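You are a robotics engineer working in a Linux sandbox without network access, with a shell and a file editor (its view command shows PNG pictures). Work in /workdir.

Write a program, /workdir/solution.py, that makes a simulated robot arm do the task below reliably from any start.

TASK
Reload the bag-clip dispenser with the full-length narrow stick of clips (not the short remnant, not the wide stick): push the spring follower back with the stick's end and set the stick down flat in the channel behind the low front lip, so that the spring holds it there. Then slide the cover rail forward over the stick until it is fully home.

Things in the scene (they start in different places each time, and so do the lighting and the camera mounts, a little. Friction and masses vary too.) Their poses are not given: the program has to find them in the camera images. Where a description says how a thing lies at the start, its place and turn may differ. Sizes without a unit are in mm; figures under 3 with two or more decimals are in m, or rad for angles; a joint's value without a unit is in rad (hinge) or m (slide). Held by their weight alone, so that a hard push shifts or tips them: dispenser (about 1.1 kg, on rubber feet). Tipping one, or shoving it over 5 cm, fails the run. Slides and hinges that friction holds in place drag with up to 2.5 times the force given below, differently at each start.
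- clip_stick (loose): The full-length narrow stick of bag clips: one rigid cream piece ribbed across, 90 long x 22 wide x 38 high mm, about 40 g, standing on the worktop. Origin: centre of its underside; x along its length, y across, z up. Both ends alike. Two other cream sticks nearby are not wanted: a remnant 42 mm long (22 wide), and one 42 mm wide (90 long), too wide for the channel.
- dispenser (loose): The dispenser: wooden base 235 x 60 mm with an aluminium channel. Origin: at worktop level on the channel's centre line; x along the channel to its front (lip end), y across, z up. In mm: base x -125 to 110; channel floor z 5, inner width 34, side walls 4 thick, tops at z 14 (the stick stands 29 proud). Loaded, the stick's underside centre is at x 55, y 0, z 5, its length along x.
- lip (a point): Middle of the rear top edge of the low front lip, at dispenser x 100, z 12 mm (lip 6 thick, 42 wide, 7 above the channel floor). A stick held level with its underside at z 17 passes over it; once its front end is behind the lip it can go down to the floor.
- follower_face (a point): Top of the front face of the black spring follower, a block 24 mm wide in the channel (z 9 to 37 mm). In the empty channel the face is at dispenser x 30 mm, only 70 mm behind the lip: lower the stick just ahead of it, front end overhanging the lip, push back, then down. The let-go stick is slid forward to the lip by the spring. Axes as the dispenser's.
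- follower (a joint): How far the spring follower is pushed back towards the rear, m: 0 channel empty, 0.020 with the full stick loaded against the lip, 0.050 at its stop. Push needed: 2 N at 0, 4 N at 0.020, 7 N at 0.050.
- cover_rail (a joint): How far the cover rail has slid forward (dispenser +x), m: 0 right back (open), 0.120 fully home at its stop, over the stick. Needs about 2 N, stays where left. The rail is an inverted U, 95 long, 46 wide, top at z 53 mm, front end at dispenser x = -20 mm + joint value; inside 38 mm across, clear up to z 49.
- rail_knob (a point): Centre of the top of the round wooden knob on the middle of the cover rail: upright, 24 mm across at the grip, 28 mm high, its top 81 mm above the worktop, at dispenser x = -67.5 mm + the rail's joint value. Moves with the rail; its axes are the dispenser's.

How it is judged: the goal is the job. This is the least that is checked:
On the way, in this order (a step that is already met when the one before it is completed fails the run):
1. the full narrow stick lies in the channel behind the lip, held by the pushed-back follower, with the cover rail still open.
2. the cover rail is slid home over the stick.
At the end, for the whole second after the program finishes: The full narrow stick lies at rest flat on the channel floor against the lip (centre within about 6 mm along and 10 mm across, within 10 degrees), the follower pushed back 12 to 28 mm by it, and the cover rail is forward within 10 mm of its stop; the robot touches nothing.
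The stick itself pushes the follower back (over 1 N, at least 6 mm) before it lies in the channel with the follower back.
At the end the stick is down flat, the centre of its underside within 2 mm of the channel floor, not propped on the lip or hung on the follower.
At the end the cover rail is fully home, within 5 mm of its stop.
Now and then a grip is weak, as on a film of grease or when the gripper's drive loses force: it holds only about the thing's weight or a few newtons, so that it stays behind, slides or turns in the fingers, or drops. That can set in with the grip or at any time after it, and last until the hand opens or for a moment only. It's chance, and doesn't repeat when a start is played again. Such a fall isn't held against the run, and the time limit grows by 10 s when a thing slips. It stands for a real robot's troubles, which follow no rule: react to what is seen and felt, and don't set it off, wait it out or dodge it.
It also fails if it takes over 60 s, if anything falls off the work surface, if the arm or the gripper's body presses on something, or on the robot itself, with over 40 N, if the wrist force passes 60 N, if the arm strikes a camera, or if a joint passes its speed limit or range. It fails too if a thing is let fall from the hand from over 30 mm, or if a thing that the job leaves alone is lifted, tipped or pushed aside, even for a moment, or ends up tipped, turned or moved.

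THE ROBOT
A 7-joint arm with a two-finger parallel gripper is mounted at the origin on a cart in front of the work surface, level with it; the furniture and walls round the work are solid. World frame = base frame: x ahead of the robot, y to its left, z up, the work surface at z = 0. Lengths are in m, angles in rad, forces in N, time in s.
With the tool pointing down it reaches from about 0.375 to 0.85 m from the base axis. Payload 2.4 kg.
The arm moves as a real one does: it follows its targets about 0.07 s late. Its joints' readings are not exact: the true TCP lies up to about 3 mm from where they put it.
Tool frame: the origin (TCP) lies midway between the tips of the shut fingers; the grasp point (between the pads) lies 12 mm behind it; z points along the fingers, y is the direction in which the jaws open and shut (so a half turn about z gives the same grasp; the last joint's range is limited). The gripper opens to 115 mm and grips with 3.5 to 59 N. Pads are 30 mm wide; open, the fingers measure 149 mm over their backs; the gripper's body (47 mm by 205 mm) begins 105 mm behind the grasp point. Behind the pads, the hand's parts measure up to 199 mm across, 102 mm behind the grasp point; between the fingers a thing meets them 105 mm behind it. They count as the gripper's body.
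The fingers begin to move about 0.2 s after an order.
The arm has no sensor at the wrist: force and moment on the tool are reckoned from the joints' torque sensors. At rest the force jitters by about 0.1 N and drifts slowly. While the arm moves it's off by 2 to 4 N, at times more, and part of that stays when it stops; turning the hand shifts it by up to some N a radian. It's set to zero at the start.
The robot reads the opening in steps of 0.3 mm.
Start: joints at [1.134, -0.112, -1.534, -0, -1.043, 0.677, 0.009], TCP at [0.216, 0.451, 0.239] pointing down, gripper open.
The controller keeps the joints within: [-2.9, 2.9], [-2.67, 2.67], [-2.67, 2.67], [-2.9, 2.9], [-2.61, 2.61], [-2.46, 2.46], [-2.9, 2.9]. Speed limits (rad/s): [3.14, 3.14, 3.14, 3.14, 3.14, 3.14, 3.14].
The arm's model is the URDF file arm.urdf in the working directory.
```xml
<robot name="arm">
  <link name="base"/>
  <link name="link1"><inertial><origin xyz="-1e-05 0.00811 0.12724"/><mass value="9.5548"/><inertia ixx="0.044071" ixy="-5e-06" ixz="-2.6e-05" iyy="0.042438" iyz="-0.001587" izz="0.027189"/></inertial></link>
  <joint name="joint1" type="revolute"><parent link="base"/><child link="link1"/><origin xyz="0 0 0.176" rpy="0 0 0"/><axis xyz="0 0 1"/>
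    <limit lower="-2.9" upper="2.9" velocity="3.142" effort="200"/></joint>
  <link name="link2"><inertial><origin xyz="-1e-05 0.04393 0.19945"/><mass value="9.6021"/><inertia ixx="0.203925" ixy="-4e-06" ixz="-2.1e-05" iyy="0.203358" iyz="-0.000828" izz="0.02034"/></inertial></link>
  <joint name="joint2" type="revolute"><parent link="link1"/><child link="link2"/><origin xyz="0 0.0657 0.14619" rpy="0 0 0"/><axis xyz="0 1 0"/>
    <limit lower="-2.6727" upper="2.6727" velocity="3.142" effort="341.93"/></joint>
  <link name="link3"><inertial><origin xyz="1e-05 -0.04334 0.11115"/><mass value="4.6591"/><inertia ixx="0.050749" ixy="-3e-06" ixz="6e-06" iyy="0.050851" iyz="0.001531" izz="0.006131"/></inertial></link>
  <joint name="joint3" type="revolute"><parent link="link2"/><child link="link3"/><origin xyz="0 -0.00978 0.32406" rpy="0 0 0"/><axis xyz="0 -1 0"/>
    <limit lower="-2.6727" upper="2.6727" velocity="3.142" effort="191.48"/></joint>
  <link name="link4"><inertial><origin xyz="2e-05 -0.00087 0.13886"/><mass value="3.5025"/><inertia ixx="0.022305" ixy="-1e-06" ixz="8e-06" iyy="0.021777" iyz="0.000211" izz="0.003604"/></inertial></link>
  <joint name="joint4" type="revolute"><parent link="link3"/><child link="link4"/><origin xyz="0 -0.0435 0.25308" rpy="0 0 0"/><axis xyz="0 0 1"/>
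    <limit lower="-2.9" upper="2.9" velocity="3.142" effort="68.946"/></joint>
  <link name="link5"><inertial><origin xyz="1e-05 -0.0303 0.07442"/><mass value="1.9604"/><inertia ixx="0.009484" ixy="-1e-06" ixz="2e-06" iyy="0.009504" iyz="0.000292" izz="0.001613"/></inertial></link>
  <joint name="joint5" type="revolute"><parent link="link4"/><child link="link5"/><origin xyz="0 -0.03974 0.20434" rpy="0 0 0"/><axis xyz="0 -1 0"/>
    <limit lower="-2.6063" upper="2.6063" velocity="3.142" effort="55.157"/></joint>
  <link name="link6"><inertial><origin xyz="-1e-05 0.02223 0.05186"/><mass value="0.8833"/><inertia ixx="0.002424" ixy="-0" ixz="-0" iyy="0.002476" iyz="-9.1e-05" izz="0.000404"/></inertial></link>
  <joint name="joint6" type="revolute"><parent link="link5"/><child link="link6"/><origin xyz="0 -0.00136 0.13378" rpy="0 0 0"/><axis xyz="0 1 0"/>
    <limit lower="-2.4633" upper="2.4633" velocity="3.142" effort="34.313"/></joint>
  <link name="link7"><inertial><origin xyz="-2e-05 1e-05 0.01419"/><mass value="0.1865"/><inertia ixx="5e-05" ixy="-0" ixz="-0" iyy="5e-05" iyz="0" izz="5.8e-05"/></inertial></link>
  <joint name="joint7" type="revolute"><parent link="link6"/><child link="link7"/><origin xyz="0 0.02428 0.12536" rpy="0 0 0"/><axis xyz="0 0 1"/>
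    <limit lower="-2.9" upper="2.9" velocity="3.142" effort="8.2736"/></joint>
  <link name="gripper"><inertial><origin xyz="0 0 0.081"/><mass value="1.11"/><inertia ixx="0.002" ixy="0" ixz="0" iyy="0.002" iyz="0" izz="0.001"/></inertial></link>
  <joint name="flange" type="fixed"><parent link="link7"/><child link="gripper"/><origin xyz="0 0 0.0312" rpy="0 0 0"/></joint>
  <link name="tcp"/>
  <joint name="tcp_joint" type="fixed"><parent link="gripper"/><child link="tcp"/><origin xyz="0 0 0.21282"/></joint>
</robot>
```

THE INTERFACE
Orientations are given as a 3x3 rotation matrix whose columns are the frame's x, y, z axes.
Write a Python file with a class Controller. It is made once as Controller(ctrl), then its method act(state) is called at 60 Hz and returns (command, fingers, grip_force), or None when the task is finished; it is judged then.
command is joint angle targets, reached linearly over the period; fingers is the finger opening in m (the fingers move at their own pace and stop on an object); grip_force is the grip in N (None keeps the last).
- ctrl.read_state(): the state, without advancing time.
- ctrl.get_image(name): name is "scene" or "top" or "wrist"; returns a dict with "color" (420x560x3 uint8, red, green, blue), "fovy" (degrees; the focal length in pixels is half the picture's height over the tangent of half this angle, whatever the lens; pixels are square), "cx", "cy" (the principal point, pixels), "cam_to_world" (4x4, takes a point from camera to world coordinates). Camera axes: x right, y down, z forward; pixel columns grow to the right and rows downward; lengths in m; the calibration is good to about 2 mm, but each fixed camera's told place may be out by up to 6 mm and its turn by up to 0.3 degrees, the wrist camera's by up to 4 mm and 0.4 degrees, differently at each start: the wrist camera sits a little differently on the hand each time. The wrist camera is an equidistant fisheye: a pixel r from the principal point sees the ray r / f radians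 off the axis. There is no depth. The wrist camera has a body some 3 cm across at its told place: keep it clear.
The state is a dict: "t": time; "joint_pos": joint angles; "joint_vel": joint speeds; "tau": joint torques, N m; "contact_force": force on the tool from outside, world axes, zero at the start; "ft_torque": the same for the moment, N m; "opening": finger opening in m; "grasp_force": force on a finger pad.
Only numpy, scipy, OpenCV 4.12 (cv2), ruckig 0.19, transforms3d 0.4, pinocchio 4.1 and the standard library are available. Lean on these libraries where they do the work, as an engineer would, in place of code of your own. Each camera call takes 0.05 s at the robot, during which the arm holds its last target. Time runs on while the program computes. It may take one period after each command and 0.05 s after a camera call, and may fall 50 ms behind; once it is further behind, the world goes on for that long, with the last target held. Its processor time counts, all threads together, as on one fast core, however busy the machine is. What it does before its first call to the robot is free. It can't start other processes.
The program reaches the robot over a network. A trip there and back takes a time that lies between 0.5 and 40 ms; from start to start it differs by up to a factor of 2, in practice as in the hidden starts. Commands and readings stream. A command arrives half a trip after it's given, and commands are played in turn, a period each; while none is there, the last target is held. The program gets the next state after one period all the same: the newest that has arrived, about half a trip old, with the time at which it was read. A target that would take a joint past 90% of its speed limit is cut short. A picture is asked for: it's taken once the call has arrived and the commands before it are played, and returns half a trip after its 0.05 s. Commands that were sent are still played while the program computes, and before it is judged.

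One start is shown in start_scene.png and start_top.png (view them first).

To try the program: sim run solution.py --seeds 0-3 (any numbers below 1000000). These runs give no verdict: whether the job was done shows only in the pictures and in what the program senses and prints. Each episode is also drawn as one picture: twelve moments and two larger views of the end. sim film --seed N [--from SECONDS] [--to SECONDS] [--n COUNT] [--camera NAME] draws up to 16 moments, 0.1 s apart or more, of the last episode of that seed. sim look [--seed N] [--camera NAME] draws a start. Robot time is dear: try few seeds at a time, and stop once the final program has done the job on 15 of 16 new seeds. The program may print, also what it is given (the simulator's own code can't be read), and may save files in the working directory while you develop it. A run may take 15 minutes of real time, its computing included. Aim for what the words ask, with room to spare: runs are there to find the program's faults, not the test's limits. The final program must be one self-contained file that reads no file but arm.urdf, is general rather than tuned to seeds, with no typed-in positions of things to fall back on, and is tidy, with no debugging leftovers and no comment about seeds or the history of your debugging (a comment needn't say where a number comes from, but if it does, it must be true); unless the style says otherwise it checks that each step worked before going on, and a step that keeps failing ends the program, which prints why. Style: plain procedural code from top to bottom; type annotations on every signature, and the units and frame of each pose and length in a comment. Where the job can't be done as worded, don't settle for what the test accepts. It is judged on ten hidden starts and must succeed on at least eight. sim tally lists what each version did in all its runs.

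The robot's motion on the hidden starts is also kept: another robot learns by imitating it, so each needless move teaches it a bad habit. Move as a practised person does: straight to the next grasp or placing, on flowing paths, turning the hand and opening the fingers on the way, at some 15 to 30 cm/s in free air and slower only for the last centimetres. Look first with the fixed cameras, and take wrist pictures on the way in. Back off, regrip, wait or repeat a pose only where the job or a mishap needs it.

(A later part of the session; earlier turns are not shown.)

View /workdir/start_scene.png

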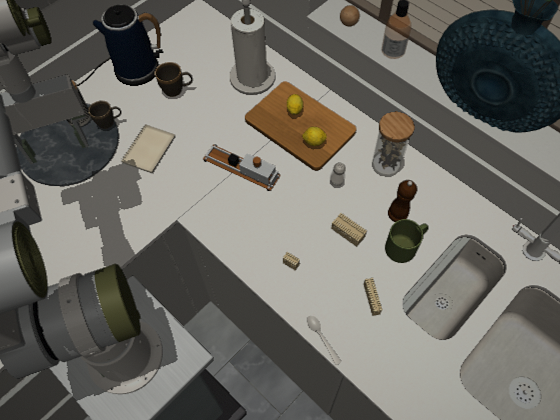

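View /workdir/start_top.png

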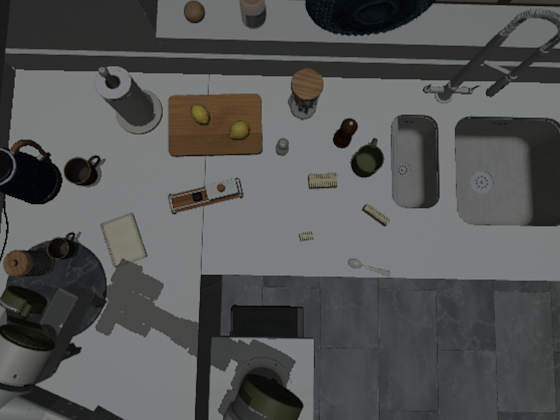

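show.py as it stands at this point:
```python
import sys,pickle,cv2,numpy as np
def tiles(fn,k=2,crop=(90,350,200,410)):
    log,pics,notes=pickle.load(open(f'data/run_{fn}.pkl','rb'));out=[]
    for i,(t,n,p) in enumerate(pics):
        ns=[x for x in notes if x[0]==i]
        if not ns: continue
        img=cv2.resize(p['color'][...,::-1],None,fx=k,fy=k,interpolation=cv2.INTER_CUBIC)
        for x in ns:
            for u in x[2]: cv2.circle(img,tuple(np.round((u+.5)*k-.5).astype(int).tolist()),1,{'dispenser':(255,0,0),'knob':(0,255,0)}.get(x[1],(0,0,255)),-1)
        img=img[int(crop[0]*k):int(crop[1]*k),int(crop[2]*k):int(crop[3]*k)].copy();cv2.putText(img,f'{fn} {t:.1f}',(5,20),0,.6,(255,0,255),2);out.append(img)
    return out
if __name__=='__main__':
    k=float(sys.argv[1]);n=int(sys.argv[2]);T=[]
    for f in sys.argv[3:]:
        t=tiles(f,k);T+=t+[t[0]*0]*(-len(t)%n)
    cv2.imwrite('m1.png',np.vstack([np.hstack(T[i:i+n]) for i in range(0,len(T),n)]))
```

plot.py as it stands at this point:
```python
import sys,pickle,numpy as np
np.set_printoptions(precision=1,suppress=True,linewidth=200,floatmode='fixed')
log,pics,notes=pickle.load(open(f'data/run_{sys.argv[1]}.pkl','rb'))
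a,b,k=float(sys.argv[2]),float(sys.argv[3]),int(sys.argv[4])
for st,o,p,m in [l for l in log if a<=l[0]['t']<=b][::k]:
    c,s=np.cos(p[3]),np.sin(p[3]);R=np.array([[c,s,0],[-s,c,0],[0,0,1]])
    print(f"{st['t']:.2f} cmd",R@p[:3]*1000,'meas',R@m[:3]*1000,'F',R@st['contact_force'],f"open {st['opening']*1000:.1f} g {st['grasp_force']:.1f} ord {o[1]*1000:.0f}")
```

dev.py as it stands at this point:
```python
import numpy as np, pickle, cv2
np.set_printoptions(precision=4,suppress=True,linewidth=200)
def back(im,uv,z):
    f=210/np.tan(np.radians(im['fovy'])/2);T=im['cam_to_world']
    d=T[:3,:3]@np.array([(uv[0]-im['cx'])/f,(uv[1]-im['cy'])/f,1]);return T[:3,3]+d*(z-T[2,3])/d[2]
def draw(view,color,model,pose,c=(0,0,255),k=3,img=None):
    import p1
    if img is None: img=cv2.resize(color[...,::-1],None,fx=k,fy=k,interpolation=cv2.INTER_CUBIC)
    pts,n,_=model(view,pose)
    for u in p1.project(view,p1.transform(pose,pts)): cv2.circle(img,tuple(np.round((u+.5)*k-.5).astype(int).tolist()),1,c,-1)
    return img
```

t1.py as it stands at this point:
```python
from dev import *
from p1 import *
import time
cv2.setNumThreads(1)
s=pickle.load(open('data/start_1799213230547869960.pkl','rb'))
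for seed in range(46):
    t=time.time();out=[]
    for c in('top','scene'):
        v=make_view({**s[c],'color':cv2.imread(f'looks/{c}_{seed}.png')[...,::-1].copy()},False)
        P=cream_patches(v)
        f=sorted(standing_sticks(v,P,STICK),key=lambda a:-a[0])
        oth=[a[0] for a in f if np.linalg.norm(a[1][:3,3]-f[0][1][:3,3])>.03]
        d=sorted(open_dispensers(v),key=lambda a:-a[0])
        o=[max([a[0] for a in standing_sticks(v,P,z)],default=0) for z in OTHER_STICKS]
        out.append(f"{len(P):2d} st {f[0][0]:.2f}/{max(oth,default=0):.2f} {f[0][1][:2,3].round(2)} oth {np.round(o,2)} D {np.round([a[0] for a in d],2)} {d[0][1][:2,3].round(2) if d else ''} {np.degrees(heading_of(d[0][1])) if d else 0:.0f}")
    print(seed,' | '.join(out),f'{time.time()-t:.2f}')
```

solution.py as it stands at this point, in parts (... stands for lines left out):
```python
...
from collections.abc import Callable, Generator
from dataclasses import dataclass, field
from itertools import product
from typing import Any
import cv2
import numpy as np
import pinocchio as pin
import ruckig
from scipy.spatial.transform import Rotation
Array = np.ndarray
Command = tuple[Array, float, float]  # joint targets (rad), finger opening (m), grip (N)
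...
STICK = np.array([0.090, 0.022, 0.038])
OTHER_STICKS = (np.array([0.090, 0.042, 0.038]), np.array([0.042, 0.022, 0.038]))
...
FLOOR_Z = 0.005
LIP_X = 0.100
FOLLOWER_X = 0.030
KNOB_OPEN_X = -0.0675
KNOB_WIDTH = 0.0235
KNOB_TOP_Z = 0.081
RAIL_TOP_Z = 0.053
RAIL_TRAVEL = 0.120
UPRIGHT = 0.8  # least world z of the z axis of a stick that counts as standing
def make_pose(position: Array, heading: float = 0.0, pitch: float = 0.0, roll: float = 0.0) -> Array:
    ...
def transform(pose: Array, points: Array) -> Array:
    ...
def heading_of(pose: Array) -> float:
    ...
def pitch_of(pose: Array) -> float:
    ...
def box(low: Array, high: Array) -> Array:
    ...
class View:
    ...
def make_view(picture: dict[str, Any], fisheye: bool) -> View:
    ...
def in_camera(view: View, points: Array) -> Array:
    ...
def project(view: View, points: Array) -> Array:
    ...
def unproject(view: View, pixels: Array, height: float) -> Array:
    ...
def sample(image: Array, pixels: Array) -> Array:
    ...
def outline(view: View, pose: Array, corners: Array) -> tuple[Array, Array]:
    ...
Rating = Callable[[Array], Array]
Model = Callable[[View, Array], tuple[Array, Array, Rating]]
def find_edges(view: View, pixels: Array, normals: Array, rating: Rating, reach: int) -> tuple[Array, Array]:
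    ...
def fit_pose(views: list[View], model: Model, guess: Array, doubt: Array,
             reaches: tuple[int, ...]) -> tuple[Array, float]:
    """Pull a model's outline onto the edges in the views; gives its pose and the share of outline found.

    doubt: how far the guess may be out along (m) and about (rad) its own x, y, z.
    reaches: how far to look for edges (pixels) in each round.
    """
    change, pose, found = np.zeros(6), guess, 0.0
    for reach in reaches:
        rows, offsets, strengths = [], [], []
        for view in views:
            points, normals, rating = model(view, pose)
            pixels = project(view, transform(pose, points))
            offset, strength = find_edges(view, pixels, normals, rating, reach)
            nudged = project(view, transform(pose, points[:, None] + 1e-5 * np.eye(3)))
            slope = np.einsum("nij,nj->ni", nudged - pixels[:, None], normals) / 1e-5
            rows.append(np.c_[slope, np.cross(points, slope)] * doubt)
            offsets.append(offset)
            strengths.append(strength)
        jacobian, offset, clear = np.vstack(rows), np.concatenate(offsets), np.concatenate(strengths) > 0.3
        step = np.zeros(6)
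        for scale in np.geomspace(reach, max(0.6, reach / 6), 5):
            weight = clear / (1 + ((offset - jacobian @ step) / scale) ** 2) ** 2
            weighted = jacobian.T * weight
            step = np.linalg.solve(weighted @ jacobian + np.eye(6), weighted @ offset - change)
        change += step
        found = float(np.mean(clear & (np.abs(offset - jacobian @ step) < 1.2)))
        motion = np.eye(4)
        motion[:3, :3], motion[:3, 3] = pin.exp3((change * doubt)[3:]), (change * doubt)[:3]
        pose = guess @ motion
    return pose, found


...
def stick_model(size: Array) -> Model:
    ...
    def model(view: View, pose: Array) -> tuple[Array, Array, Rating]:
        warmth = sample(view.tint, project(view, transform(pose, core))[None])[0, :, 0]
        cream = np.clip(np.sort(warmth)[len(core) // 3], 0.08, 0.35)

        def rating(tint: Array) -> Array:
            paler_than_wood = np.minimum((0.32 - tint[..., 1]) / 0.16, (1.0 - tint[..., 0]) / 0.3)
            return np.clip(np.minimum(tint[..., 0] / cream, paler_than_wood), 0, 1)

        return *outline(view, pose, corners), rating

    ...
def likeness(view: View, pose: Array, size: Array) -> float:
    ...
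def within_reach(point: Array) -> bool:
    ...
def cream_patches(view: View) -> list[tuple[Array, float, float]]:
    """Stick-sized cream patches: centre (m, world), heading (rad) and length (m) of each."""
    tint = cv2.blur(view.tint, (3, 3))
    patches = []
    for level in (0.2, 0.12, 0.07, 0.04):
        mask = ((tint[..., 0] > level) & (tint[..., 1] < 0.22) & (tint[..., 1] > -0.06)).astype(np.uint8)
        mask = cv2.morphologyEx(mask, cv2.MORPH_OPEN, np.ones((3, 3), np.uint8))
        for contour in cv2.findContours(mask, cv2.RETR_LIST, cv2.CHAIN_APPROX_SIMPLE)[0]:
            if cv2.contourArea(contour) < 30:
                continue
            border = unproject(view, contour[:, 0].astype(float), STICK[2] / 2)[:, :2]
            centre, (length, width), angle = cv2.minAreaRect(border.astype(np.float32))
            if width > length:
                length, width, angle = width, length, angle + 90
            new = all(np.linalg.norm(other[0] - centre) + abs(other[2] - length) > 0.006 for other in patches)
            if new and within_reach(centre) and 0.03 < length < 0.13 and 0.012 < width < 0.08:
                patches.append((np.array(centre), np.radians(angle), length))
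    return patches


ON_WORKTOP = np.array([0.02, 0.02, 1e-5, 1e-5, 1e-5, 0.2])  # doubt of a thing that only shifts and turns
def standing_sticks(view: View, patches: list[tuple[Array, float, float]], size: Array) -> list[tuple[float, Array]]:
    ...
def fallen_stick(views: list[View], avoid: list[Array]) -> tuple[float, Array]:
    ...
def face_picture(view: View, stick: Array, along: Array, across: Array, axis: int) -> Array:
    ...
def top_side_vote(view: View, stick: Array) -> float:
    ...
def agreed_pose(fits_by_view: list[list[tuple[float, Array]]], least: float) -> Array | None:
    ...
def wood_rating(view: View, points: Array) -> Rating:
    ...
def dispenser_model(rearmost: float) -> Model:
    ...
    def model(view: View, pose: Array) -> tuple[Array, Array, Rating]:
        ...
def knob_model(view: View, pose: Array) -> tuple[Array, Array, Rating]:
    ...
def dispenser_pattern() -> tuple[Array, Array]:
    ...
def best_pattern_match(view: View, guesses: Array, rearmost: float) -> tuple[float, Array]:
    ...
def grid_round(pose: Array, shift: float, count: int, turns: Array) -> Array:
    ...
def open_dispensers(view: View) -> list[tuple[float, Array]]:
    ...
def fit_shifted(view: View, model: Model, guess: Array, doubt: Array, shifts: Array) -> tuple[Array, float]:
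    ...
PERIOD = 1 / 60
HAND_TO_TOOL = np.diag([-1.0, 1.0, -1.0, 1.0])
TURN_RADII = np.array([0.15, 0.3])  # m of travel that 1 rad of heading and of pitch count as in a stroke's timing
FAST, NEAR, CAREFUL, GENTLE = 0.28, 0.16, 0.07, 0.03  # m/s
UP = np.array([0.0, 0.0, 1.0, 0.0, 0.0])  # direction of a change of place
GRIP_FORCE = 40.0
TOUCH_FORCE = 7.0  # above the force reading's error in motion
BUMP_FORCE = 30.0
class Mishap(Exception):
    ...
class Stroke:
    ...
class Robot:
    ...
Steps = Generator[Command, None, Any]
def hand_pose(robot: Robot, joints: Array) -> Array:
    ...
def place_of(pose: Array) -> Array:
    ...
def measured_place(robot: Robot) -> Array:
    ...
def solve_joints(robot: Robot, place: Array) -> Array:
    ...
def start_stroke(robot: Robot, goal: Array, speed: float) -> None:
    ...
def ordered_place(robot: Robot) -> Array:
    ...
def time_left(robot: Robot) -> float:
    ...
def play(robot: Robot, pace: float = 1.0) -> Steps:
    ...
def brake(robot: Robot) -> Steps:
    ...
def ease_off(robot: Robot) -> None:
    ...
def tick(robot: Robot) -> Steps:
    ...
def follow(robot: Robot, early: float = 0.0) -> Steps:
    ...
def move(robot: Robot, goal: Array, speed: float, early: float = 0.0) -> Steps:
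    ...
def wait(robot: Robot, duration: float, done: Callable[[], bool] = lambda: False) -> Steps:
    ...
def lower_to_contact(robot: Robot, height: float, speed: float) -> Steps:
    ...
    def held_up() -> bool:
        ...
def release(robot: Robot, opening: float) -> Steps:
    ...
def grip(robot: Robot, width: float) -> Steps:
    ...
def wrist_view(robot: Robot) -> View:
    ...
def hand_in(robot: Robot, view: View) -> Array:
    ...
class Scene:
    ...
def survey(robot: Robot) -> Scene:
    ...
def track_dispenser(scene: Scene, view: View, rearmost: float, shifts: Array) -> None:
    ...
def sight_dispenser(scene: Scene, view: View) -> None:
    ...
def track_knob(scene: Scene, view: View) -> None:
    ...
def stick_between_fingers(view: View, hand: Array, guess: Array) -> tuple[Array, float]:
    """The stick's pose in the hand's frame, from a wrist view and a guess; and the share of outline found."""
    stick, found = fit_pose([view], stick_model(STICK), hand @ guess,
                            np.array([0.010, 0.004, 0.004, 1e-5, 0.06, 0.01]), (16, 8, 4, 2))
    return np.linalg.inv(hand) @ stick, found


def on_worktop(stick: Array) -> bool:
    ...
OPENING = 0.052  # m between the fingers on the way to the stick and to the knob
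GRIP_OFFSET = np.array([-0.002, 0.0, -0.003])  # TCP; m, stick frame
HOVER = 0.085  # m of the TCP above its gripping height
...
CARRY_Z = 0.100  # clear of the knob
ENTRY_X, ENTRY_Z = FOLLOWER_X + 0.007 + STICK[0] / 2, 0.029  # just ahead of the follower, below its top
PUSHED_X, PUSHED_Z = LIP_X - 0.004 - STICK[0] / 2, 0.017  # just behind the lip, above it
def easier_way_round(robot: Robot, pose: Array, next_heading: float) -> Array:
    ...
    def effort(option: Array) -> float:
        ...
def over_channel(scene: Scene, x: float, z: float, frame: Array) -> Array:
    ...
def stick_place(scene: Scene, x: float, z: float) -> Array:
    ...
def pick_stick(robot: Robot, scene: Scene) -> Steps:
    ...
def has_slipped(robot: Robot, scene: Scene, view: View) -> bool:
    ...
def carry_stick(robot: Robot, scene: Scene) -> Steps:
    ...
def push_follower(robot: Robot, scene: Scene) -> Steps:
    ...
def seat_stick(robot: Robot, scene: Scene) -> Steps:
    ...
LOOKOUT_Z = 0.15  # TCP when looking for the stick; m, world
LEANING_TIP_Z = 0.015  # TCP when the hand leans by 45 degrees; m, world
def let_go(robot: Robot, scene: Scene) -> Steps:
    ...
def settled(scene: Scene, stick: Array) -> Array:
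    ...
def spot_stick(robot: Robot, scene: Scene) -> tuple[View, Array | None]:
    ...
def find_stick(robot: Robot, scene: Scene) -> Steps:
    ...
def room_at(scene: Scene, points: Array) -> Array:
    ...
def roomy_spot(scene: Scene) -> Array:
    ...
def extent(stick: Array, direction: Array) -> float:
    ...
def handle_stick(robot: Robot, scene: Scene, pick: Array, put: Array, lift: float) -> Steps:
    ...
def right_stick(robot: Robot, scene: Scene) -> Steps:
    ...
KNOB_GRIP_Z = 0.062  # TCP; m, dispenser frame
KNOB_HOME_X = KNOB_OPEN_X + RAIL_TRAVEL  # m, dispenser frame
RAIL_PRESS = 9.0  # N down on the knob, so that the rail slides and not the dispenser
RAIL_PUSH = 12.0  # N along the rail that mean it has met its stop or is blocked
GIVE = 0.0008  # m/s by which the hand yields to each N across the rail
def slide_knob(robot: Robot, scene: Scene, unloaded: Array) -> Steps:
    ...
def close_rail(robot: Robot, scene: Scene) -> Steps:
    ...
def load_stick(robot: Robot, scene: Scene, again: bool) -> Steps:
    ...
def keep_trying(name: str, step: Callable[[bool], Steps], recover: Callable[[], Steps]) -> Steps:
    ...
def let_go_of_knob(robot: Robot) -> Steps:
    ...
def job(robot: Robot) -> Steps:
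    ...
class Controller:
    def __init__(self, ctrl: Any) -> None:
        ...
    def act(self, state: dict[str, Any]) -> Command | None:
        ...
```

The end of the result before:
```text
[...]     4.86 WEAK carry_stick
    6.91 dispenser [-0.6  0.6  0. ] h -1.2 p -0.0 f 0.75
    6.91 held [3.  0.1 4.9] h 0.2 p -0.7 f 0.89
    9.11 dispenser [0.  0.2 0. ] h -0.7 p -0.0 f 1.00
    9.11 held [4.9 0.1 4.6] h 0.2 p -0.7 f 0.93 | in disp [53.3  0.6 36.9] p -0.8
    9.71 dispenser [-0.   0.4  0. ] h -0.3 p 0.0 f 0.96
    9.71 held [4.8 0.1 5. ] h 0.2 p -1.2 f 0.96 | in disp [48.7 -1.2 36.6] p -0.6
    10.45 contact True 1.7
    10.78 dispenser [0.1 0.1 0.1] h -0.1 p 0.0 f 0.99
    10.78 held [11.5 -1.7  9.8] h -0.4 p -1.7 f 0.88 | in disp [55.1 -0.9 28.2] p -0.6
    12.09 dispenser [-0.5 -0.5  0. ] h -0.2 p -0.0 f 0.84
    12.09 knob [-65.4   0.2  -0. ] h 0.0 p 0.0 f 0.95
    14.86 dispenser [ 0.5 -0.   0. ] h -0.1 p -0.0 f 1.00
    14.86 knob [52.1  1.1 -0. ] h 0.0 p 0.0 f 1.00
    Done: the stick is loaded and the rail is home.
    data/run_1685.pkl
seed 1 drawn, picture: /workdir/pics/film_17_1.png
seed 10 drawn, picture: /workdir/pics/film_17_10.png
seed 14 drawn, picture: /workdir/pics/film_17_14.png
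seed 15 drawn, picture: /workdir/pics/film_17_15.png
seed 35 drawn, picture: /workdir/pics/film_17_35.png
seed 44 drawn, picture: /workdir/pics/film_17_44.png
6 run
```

```bash
cd /workdir; for f in 9459 3315 1589 1685 1506 6091; do cp data/run_$f.pkl data/run_a$f.pkl; done; python - <<'E'
from show import *
a=tiles('1589',3.4,(150,345,265,355));b=tiles('3315',3.4,(150,345,265,355));c=tiles('9459',3.4,(150,345,265,355))
d=tiles('9459',3.4,(90,285,265,355))
cv2.imwrite('m1.png',np.vstack([np.hstack([a[1],a[3],a[4],a[10],b[2],b[4]]),np.hstack([c[2],c[3],c[4],d[5],d[7],b[7]])]))
E
python plot.py 9459 8.6 12 6
```

View /workdir/m1.png

```text
8.60 cmd [ 180.9 -523.8   44.2] meas [ 181.6 -522.3   44.7] F [ 0.2 -0.2 -1.5] open 21.9 g 40.0 ord 0
8.70 cmd [ 178.7 -523.8   43.4] meas [ 182.0 -523.5   44.1] F [ 0.5  0.4 -0.2] open 21.9 g 40.0 ord 0
8.80 cmd [ 175.9 -523.8   42.3] meas [ 181.0 -523.8   43.2] F [ 1.1  0.0 -1.3] open 21.9 g 40.0 ord 0
8.90 cmd [ 173.1 -523.8   41.2] meas [ 177.2 -522.9   40.9] F [ 0.9  0.1 -1.7] open 21.9 g 22.5 ord 0
9.00 cmd [ 170.3 -523.8   40.1] meas [ 173.6 -522.7   39.3] F [ 0.7 -0.1 -1.7] open 21.9 g 3.9 ord 0
9.10 cmd [ 167.5 -523.8   39.0] meas [ 171.7 -523.0   39.1] F [ 3.9  0.5 -0.3] open 21.9 g 40.0 ord 0
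9.20 cmd [ 164.7 -523.8   38.0] meas [ 168.6 -523.7   38.7] F [ 4.4  0.3 -0.6] open 21.9 g 40.0 ord 0
9.30 cmd [ 161.9 -523.8   36.9] meas [ 165.8 -524.2   38.0] F [4.7 1.3 0.9] open 21.9 g 40.0 ord 0
9.40 cmd [ 159.1 -523.8   35.8] meas [ 162.9 -524.5   37.1] F [ 4.8  0.3 -0.0] open 21.9 g 40.0 ord 0
9.50 cmd [ 156.3 -523.8   34.7] meas [ 160.0 -524.6   36.1] F [5.2 0.2 0.9] open 21.9 g 40.0 ord 0
9.60 cmd [ 153.6 -523.8   33.7] meas [ 157.2 -524.5   35.0] F [5.9 0.3 0.7] open 21.9 g 40.0 ord 0
9.70 cmd [ 151.7 -523.8   32.9] meas [ 154.4 -524.3   33.9] F [5.7 0.7 1.0] open 21.9 g 40.0 ord 0
9.80 cmd [ 151.1 -523.8   32.7] meas [ 152.2 -524.0   33.0] F [ 5.7  0.2 -0.6] open 21.9 g 40.0 ord 0
9.90 cmd [ 151.0 -523.8   32.6] meas [ 151.3 -523.9   32.6] F [ 5.0 -0.0 -1.0] open 21.9 g 40.0 ord 0
10.08 cmd [ 150.8 -523.9   32.5] meas [ 151.3 -523.9   32.6] F [ 5.3 -0.2 -0.9] open 21.9 g 40.0 ord 0
10.18 cmd [ 149.7 -523.9   31.8] meas [ 151.2 -523.9   32.6] F [ 5.2 -0.1 -0.8] open 21.9 g 40.0 ord 0
10.28 cmd [ 147.9 -524.1   30.7] meas [ 150.2 -524.0   32.5] F [ 6.1  0.3 -0.0] open 21.9 g 40.0 ord 0
10.38 cmd [ 146.2 -524.2   29.6] meas [ 148.0 -524.2   32.2] F [ 6.0  1.4 -0.3] open 21.9 g 40.0 ord 0
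10.48 cmd [ 145.4 -524.3   29.0] meas [ 146.1 -524.4   31.8] F [ 6.1  1.2 -0.3] open 21.9 g 40.0 ord 0
10.58 cmd [ 145.2 -524.3   28.9] meas [ 145.0 -524.5   31.7] F [5.3 1.1 0.3] open 21.9 g 40.0 ord 0
10.76 cmd [ 145.2 -524.3   28.8] meas [ 144.6 -524.9   31.4] F [5.7 1.4 0.0] open 21.9 g 40.0 ord 0
10.86 cmd [ 145.2 -524.3   28.0] meas [ 144.5 -525.4   30.5] F [5.8 0.7 0.4] open 21.9 g 40.0 ord 0
10.96 cmd [ 145.2 -524.3   27.2] meas [ 144.4 -525.7   29.3] F [ 6.1 -0.8  0.8] open 21.9 g 40.0 ord 0
11.06 cmd [ 145.2 -524.3   26.9] meas [ 144.3 -525.6   27.8] F [ 5.9 -0.6 -0.1] open 21.9 g 40.0 ord 0
11.16 cmd [ 145.2 -524.3   26.5] meas [ 144.6 -525.1   27.1] F [ 5.4  0.1 -0.5] open 21.9 g 40.0 ord 0
11.26 cmd [ 145.2 -524.3   25.4] meas [ 144.9 -525.0   26.8] F [ 5.4 -0.2 -0.1] open 21.9 g 40.0 ord 0
11.36 cmd [ 145.2 -524.3   24.2] meas [ 145.1 -524.6   25.6] F [ 4.6 -0.3 -0.2] open 21.9 g 40.0 ord 0
11.46 cmd [ 145.2 -524.3   23.0] meas [ 145.1 -524.4   24.6] F [4.5 0.2 2.1] open 21.9 g 40.0 ord 0
11.56 cmd [ 145.2 -524.3   22.5] meas [ 145.1 -524.4   24.4] F [ 3.2  1.6 10.1] open 21.9 g 40.0 ord 52
11.66 cmd [ 145.1 -524.4   23.8] meas [ 145.0 -524.4   24.4] F [ 2.9  1.9 12.0] open 21.9 g 40.0 ord 52
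11.76 cmd [ 145.1 -524.4   24.5] meas [ 145.0 -524.5   24.4] F [3.9 2.0 3.9] open 21.9 g 6.7 ord 52
11.86 cmd [ 145.1 -524.4   24.5] meas [ 142.1 -522.2   22.0] F [-0.4  0.6 -2.7] open 30.4 g 0.0 ord 52
11.96 cmd [ 145.1 -524.4   25.6] meas [ 143.3 -524.4   23.6] F [ 0.8 -0.8 -1.5] open 42.4 g 0.0 ord 52
```

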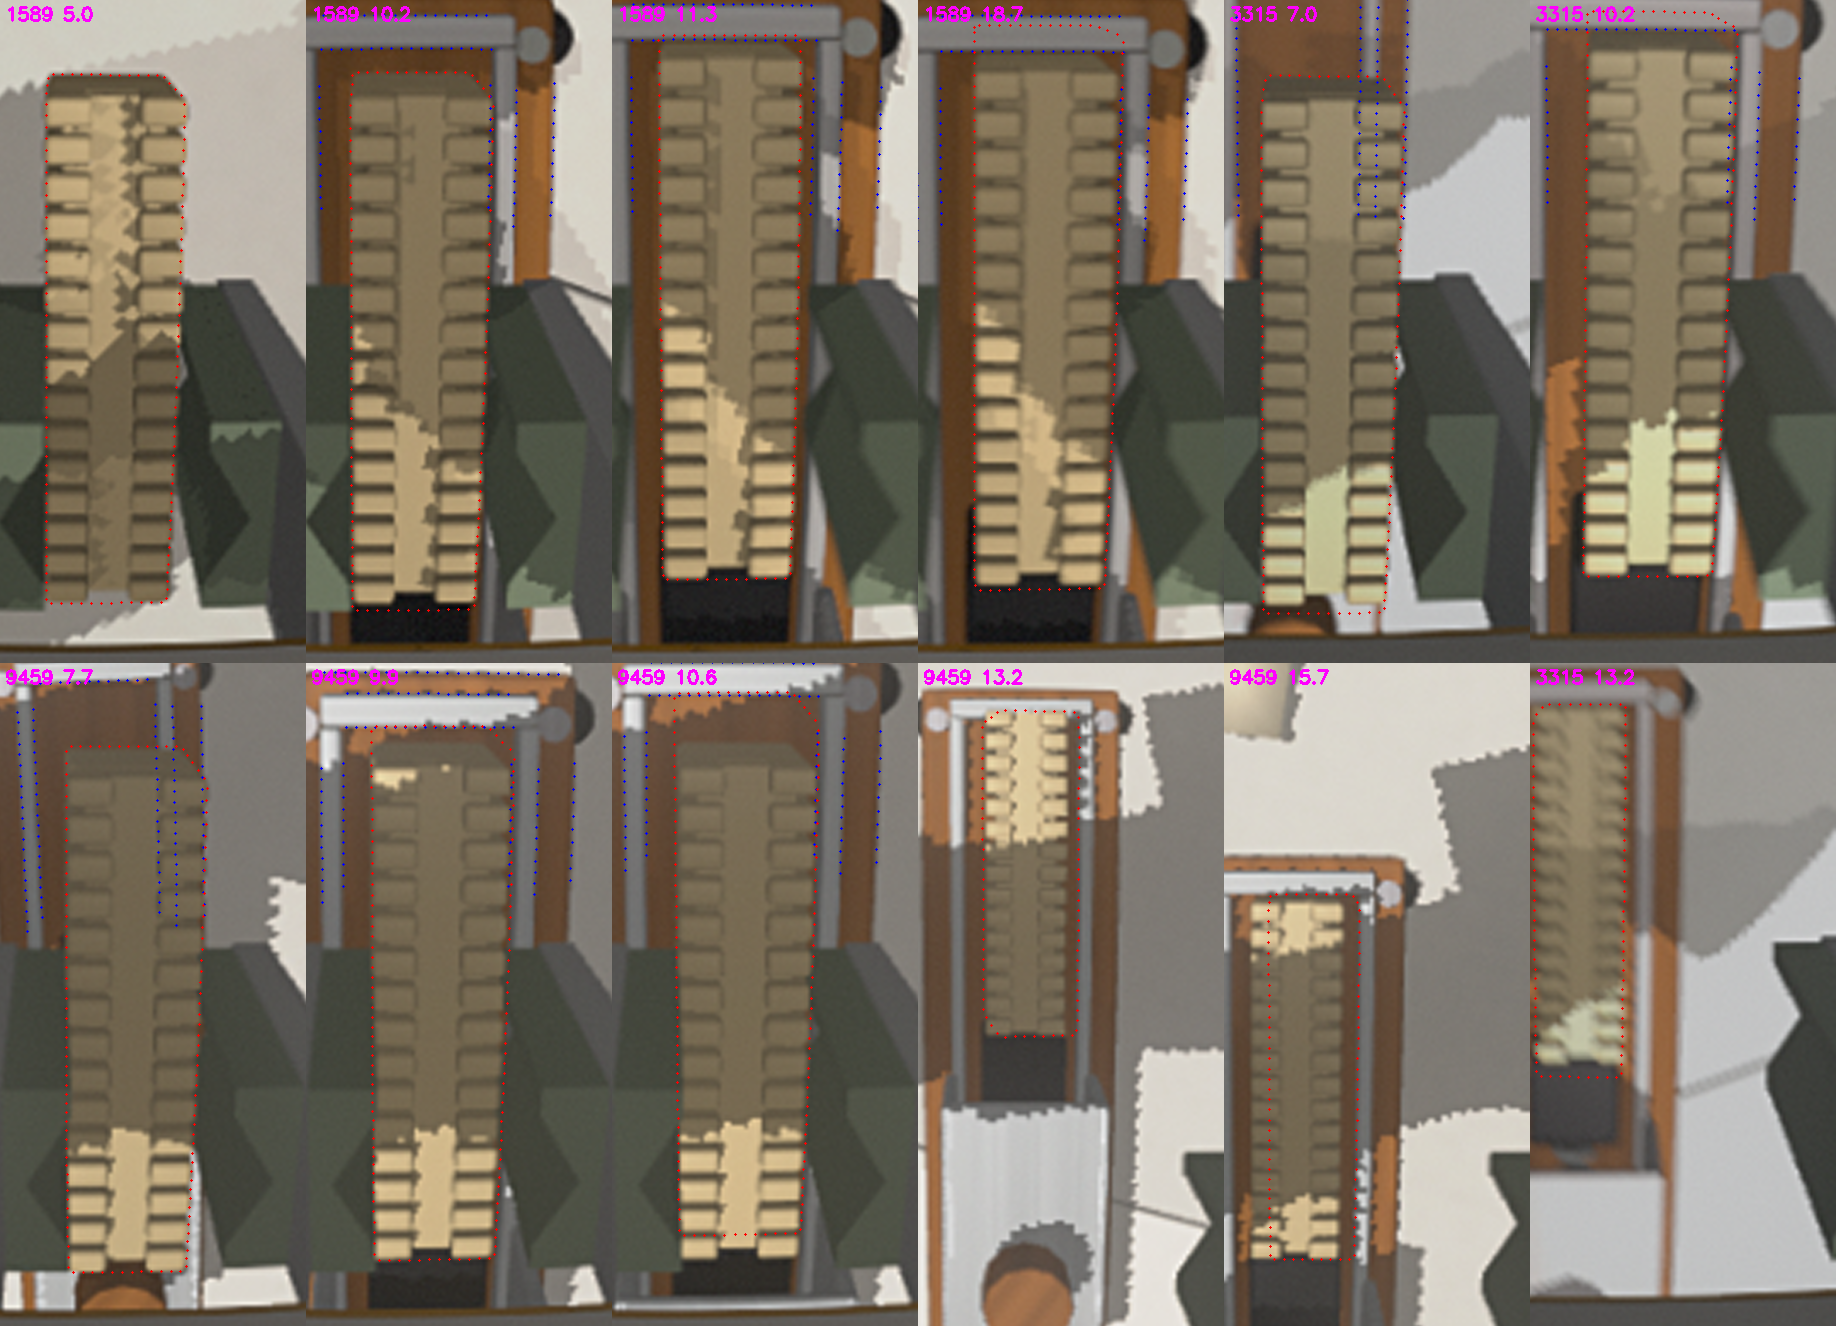

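```bash
cd /workdir; python - <<'E'
from dev import *
from solution import *
import glob
for f in sorted(glob.glob('data/run_a*.pkl'))+['data/run_9862.pkl','data/run_3832.pkl','data/run_7842.pkl']:
    log,pics,notes=pickle.load(open(f,'rb'))
    n=[n for n in notes if n[1]=='held'][2];d=[m for m in notes if m[0]==n[0] and m[1]=='dispenser']
    if not d: continue
    v=make_view(pics[n[0]][2],True);v.pose=n[4]
    s=sample(v.tint,project(v,transform(n[3],np.linspace([-.036,0,0],[.036,0,0],30)))[None])[0]
    w=sample(v.tint,project(v,transform(d[0][3],np.array(list(product(np.linspace(.068,.09,8),(.0255,-.0255),(.005,))))))[None])[0]
    print(f,'stick RB',np.quantile(s[:,0],[0,.5,1]),'RG',np.quantile(s[:,1],[0,.5,1]),'wood RB',np.quantile(w[:,0],[0.1,.5]),'RG',np.quantile(w[:,1],[0.1,.5]))
E
```

```text
data/run_a1506.pkl stick RB [0.2978 0.3124 0.3228] RG [0.0895 0.0978 0.1114] wood RB [0.5885 0.6318] RG [0.3175 0.3448]
data/run_a1589.pkl stick RB [0.3011 0.3243 0.3459] RG [0.0862 0.0998 0.1093] wood RB [0.8795 0.9175] RG [0.3639 0.3782]
data/run_a1685.pkl stick RB [0.2988 0.3148 0.3279] RG [0.0765 0.091  0.0995] wood RB [0.8394 0.8673] RG [0.3713 0.3848]
data/run_a3315.pkl stick RB [0.1659 0.3081 0.3297] RG [-0.0057  0.0986  0.1128] wood RB [0.588  0.6525] RG [0.3096 0.3252]
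data/run_a6091.pkl stick RB [0.3275 0.3688 0.3841] RG [0.1203 0.1285 0.1362] wood RB [1.0266 1.0485] RG [0.4375 0.4451]
data/run_a9459.pkl stick RB [0.2512 0.2915 0.3329] RG [0.0771 0.0873 0.1016] wood RB [0.3537 0.4685] RG [0.2087 0.2471]
data/run_9862.pkl stick RB [0.1935 0.3402 0.3557] RG [-0.0005  0.0918  0.1099] wood RB [0.9678 0.9849] RG [0.3744 0.3826]
data/run_3832.pkl stick RB [0.2803 0.3165 0.3409] RG [0.0794 0.0907 0.0972] wood RB [0.871  0.9075] RG [0.3576 0.3753]
data/run_7842.pkl stick RB [0.2858 0.3085 0.3283] RG [0.0811 0.0879 0.0986] wood RB [0.9286 0.9406] RG [0.3956 0.3994]
```

```bash
cd /workdir; python - <<'E'
def rep(a,b):
    global s
    assert s.count(a)==1,a
    s=s.replace(a,b)
s=open('p1.py').read()
rep('''        warmth = sample(view.tint, project(view, transform(pose, core))[None])[0, :, 0]
        cream = np.clip(np.sort(warmth)[len(core) // 3], 0.08, 0.35)
''','''        tints = np.sort(sample(view.tint, project(view, transform(pose, core))[None])[0], axis=0)
        cream, redness = np.clip(tints[len(core) // 3, 0], 0.08, 0.35), np.clip(tints[len(core) // 2, 1], 0.09, 0.14)
''')
rep("(0.32 - tint[..., 1]) / 0.16","(redness + 0.13 - tint[..., 1]) / 0.09")
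rep("(tint[..., 1] < 0.22)","(tint[..., 1] < 0.18)")
rep('''            rows.append(np.c_[slope, np.cross(points, slope)] * doubt)
''','''            lengthwise = 1 - slope[:, 0] ** 2 / np.sum(slope ** 2, axis=1)
            rows.append(np.c_[np.c_[slope, np.cross(points, slope)] * doubt, 0.5 * lengthwise])
''')
rep('''        step = np.zeros(6)
''','''        step = np.zeros(7)
''')
rep("np.eye(6), weighted @ offset - change)\n        change += step\n","np.eye(7), weighted @ offset - np.r_[change, 0])\n        change += step[:6]\n")
rep('''    reaches: how far to look for edges (pixels) in each round.
''','''    reaches: how far to look for edges (pixels) in each round.
    A seventh unknown lets the lengthwise edges lie a little wide or narrow, as their background makes them.
''')
open('p1.py','w').write(s)
s=open('p3.py').read()
rep("np.array([0.010, 0.004, 0.004, 1e-5, 0.06, 0.01]), (16, 8, 4, 2))","np.array([0.010, 0.004, 0.005, 1e-5, 1e-5, 0.01]), (16, 8, 4, 2))")
open('p3.py','w').write(s)
E
cat p1.py p2.py p3.py > solution.py
cat > t8.py <<'E'
from dev import *
from solution import *
import glob
np.set_printoptions(precision=1)
m=pin.buildModelFromUrdf('arm.urdf');R=Robot(None,m,m.createData())
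mount=np.array([[ 0.0013,-0.9731,-0.2303,0.0716],[-1.,-0.0012,-0.0003,0.0125],[ 0.0001,0.2303,-0.9731,0.1932],[0,0,0,1]])
u,_,vt=np.linalg.svd(mount[:3,:3]);mount[:3,:3]=u@vt
for f in sorted(glob.glob('data/run_a*.pkl'))+['data/run_9862.pkl','data/run_3832.pkl','data/run_7842.pkl']:
    log,pics,notes=pickle.load(open(f,'rb'));print(f);ref=None;o=[]
    for n in notes:
        v=make_view(pics[n[0]][2],True);hand=v.pose@np.linalg.inv(mount)
        if n[1]=='stick':
            p,_=fit_pose([v],stick_model(STICK),n[3]@make_pose([.004,-.005,0]),np.array([0.02, 0.02, 0.003, 1e-5, 1e-5, 0.2]),(20, 10, 4, 2))
            o.append(f'\n  W1 {likeness(v,p,STICK):.2f} z{p[2,3]*1000:.1f}');ref=make_pose([.002,0,.003]);first=True
        if n[1] in('held','seated'):
            s,fd=stick_between_fingers(v,hand,ref)
            if first: ref=s;first=False;o.append(f'ref{s[:3,3]*1000}')
            else: o.append(f'{(s-ref)[:3,3]*1000} {fd:.2f}')
    print(*o)
E
python t8.py; python t1.py | grep -o '^[0-9]* \|st [0-9./]*' | paste -sd' ' | fold -w 200
```

```text
data/run_a1506.pkl

  W1 0.96 z17.0 ref[2.1 3.7 2.8] [0.6 0.1 1. ] 0.88 [0.7 0.2 1.8] 0.94 [ 7.  -1.   3.5] 0.95
data/run_a1589.pkl

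  W1 0.96 z17.8 ref[4.3 3.6 5.3] [ 0.1 -0.   0.2] 0.93 [0.5 0.1 1.9] 0.91 [ 7.1 -0.6  3.7] 0.94 
  W1 0.93 z27.8 ref[1.3 3.7 5.7] [-0.4  0.  -0.4] 0.94 [ 7.8 -2.4  1.9] 0.79 
  W1 0.92 z28.2 ref[1.3 3.7 4. ] [-0.3 -0.1 -0.5] 0.92 [ 8.  -1.9  2.2] 0.85 
  W1 0.92 z28.2 ref[1.1 3.7 4.7] [-0.3 -0.1 -0.3] 0.93 [ 7.4 -2.3  2.2] 0.85 
  W1 0.94 z27.4 ref[1.3 3.4 3.5] [-0.5  0.  -0.5] 0.91 [ 9.  -2.4  2.8] 0.84
data/run_a1685.pkl

  W1 0.97 z15.8 ref[2.2 3.7 0.8] [0.1 0.1 0.3] 0.94 [2.3 0.1 1.1] 0.94 [2.3 0.1 1.2] 0.96 [ 9.2 -1.9  4.2] 0.86
data/run_a3315.pkl

  W1 0.91 z17.2 ref[3.6 4.8 4.8] [0.3 0.  1.5] 0.96 [0.3 0.1 1.7] 0.92 [ 9.9 -3.   6.6] 0.93 
  W1 0.85 z28.5 ref[1.3 4.9 0.1] [-0.7 -0.1 -0.7] 0.87 [ 9.9 -1.1  1.1] 0.91 
  W1 0.83 z27.3 ref[0.9 4.9 1.4] [-0.3 -0.1 -0.4] 0.94 [ 9.2 -2.4  3.5] 0.83 
  W1 0.85 z27.5 ref[0.9 4.9 1.5] [-0.3 -0.  -0.4] 0.92 [ 9.4 -2.   3.6] 0.88
data/run_a6091.pkl

  W1 0.96 z14.9 ref[ 1.4  0.2 -0.4] 
  W1 0.96 z15.1 ref[ 1.4  0.2 -0.5] [-0.1 -0.1 -0. ] 0.93 [0.1 0.1 0.8] 0.87 [ 6.5 -0.6  3.2] 0.93
data/run_a9459.pkl

  W1 0.96 z18.3 ref[ 1.8 -0.   3.8] [1.  0.2 1.9] 0.91 [ 1.8  0.2 -0.9] 0.86 [ 1.7  0.2 -1. ] 0.91 
  W1 0.93 z25.0 
  W1 0.92 z25.0 
  W1 0.92 z25.0 
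  W1 0.92 z25.0
data/run_9862.pkl

  W1 0.96 z19.6 ref[ 3.7 -0.4  5.4] [-0.1 -0.   0. ] 0.91 [0.1 0.  1. ] 0.94 [ 6.9 -3.   5.9] 0.87
data/run_3832.pkl

  W1 0.97 z17.1 ref[3.1 3.7 2.8] [0.1 0.  0.3] 0.94 [ 0.2 -0.1  1.2] 0.95 [ 7.2 -3.3  5.5] 0.92
data/run_7842.pkl

  W1 0.97 z17.7 ref[ 2.8 -0.3  3.5] [ 0.1 -0.   0.2] 0.88 [0.2 0.1 0.9] 0.88 [ 7.1 -2.8  5.5] 0.89
0  st 0.87/0.63 st 0.89/0.67 1  st 0.89/0.66 st 0.88/0.65 2  st 0.82/0.62 st 0.87/0.66 3  st 0.87/0.64 st 0.86/0.63 4  st 0.90/0.62 st 0.89/0.68 5  st 0.89/0.62 st 0.86/0.71 6  st 0.85/0.48 st 0.88/0.
66 7  st 0.90/0.59 st 0.88/0.64 8  st 0.91/0.59 st 0.87/0.66 9  st 0.89/0.63 st 0.90/0.66 10  st 0.85/0.60 st 0.86/0.70 11  st 0.88/0.62 st 0.86/0.69 12  st 0.88/0.64 st 0.84/0.68 13  st 0.91/0.63 st 
0.88/0.64 14  st 0.86/0.68 st 0.87/0.65 15  st 0.88/0.56 st 0.86/0.67 16  st 0.89/0.64 st 0.87/0.67 17  st 0.83/0.66 st 0.87/0.66 18  st 0.82/0.61 st 0.85/0.62 19  st 0.81/0.70 st 0.85/0.67 20  st 0.8
9/0.56 st 0.89/0.63 21  st 0.86/0.63 st 0.84/0.62 22  st 0.83/0.66 st 0.88/0.77 23  st 0.89/0.64 st 0.87/0.70 24  st 0.85/0.58 st 0.89/0.66 25  st 0.84/0.61 st 0.90/0.61 26  st 0.83/0.65 st 0.89/0.68 
27  st 0.88/0.69 st 0.89/0.65 28  st 0.88/0.59 st 0.84/0.73 29  st 0.85/0.65 st 0.87/0.61 30  st 0.87/0.59 st 0.88/0.63 31  st 0.83/0.64 st 0.84/0.68 32  st 0.88/0.51 st 0.84/0.66 33  st 0.83/0.59 st 
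0.88/0.68 34  st 0.86/0.60 st 0.84/0.76 35  st 0.84/0.71 st 0.90/0.65 36  st 0.90/0.64 st 0.88/0.68 37  st 0.83/0.66 st 0.83/0.62 38  st 0.87/0.61 st 0.88/0.63 39  st 0.88/0.61 st 0.86/0.62 40  st 0.9
0/0.65 st 0.90/0.66 41  st 0.84/0.61 st 0.88/0.67 42  st 0.90/0.58 st 0.87/0.61 43  st 0.91/0.62 st 0.90/0.67 44  st 0.87/0.61 st 0.89/0.65 45  st 0.91/0.64 st 0.85/0.65
```

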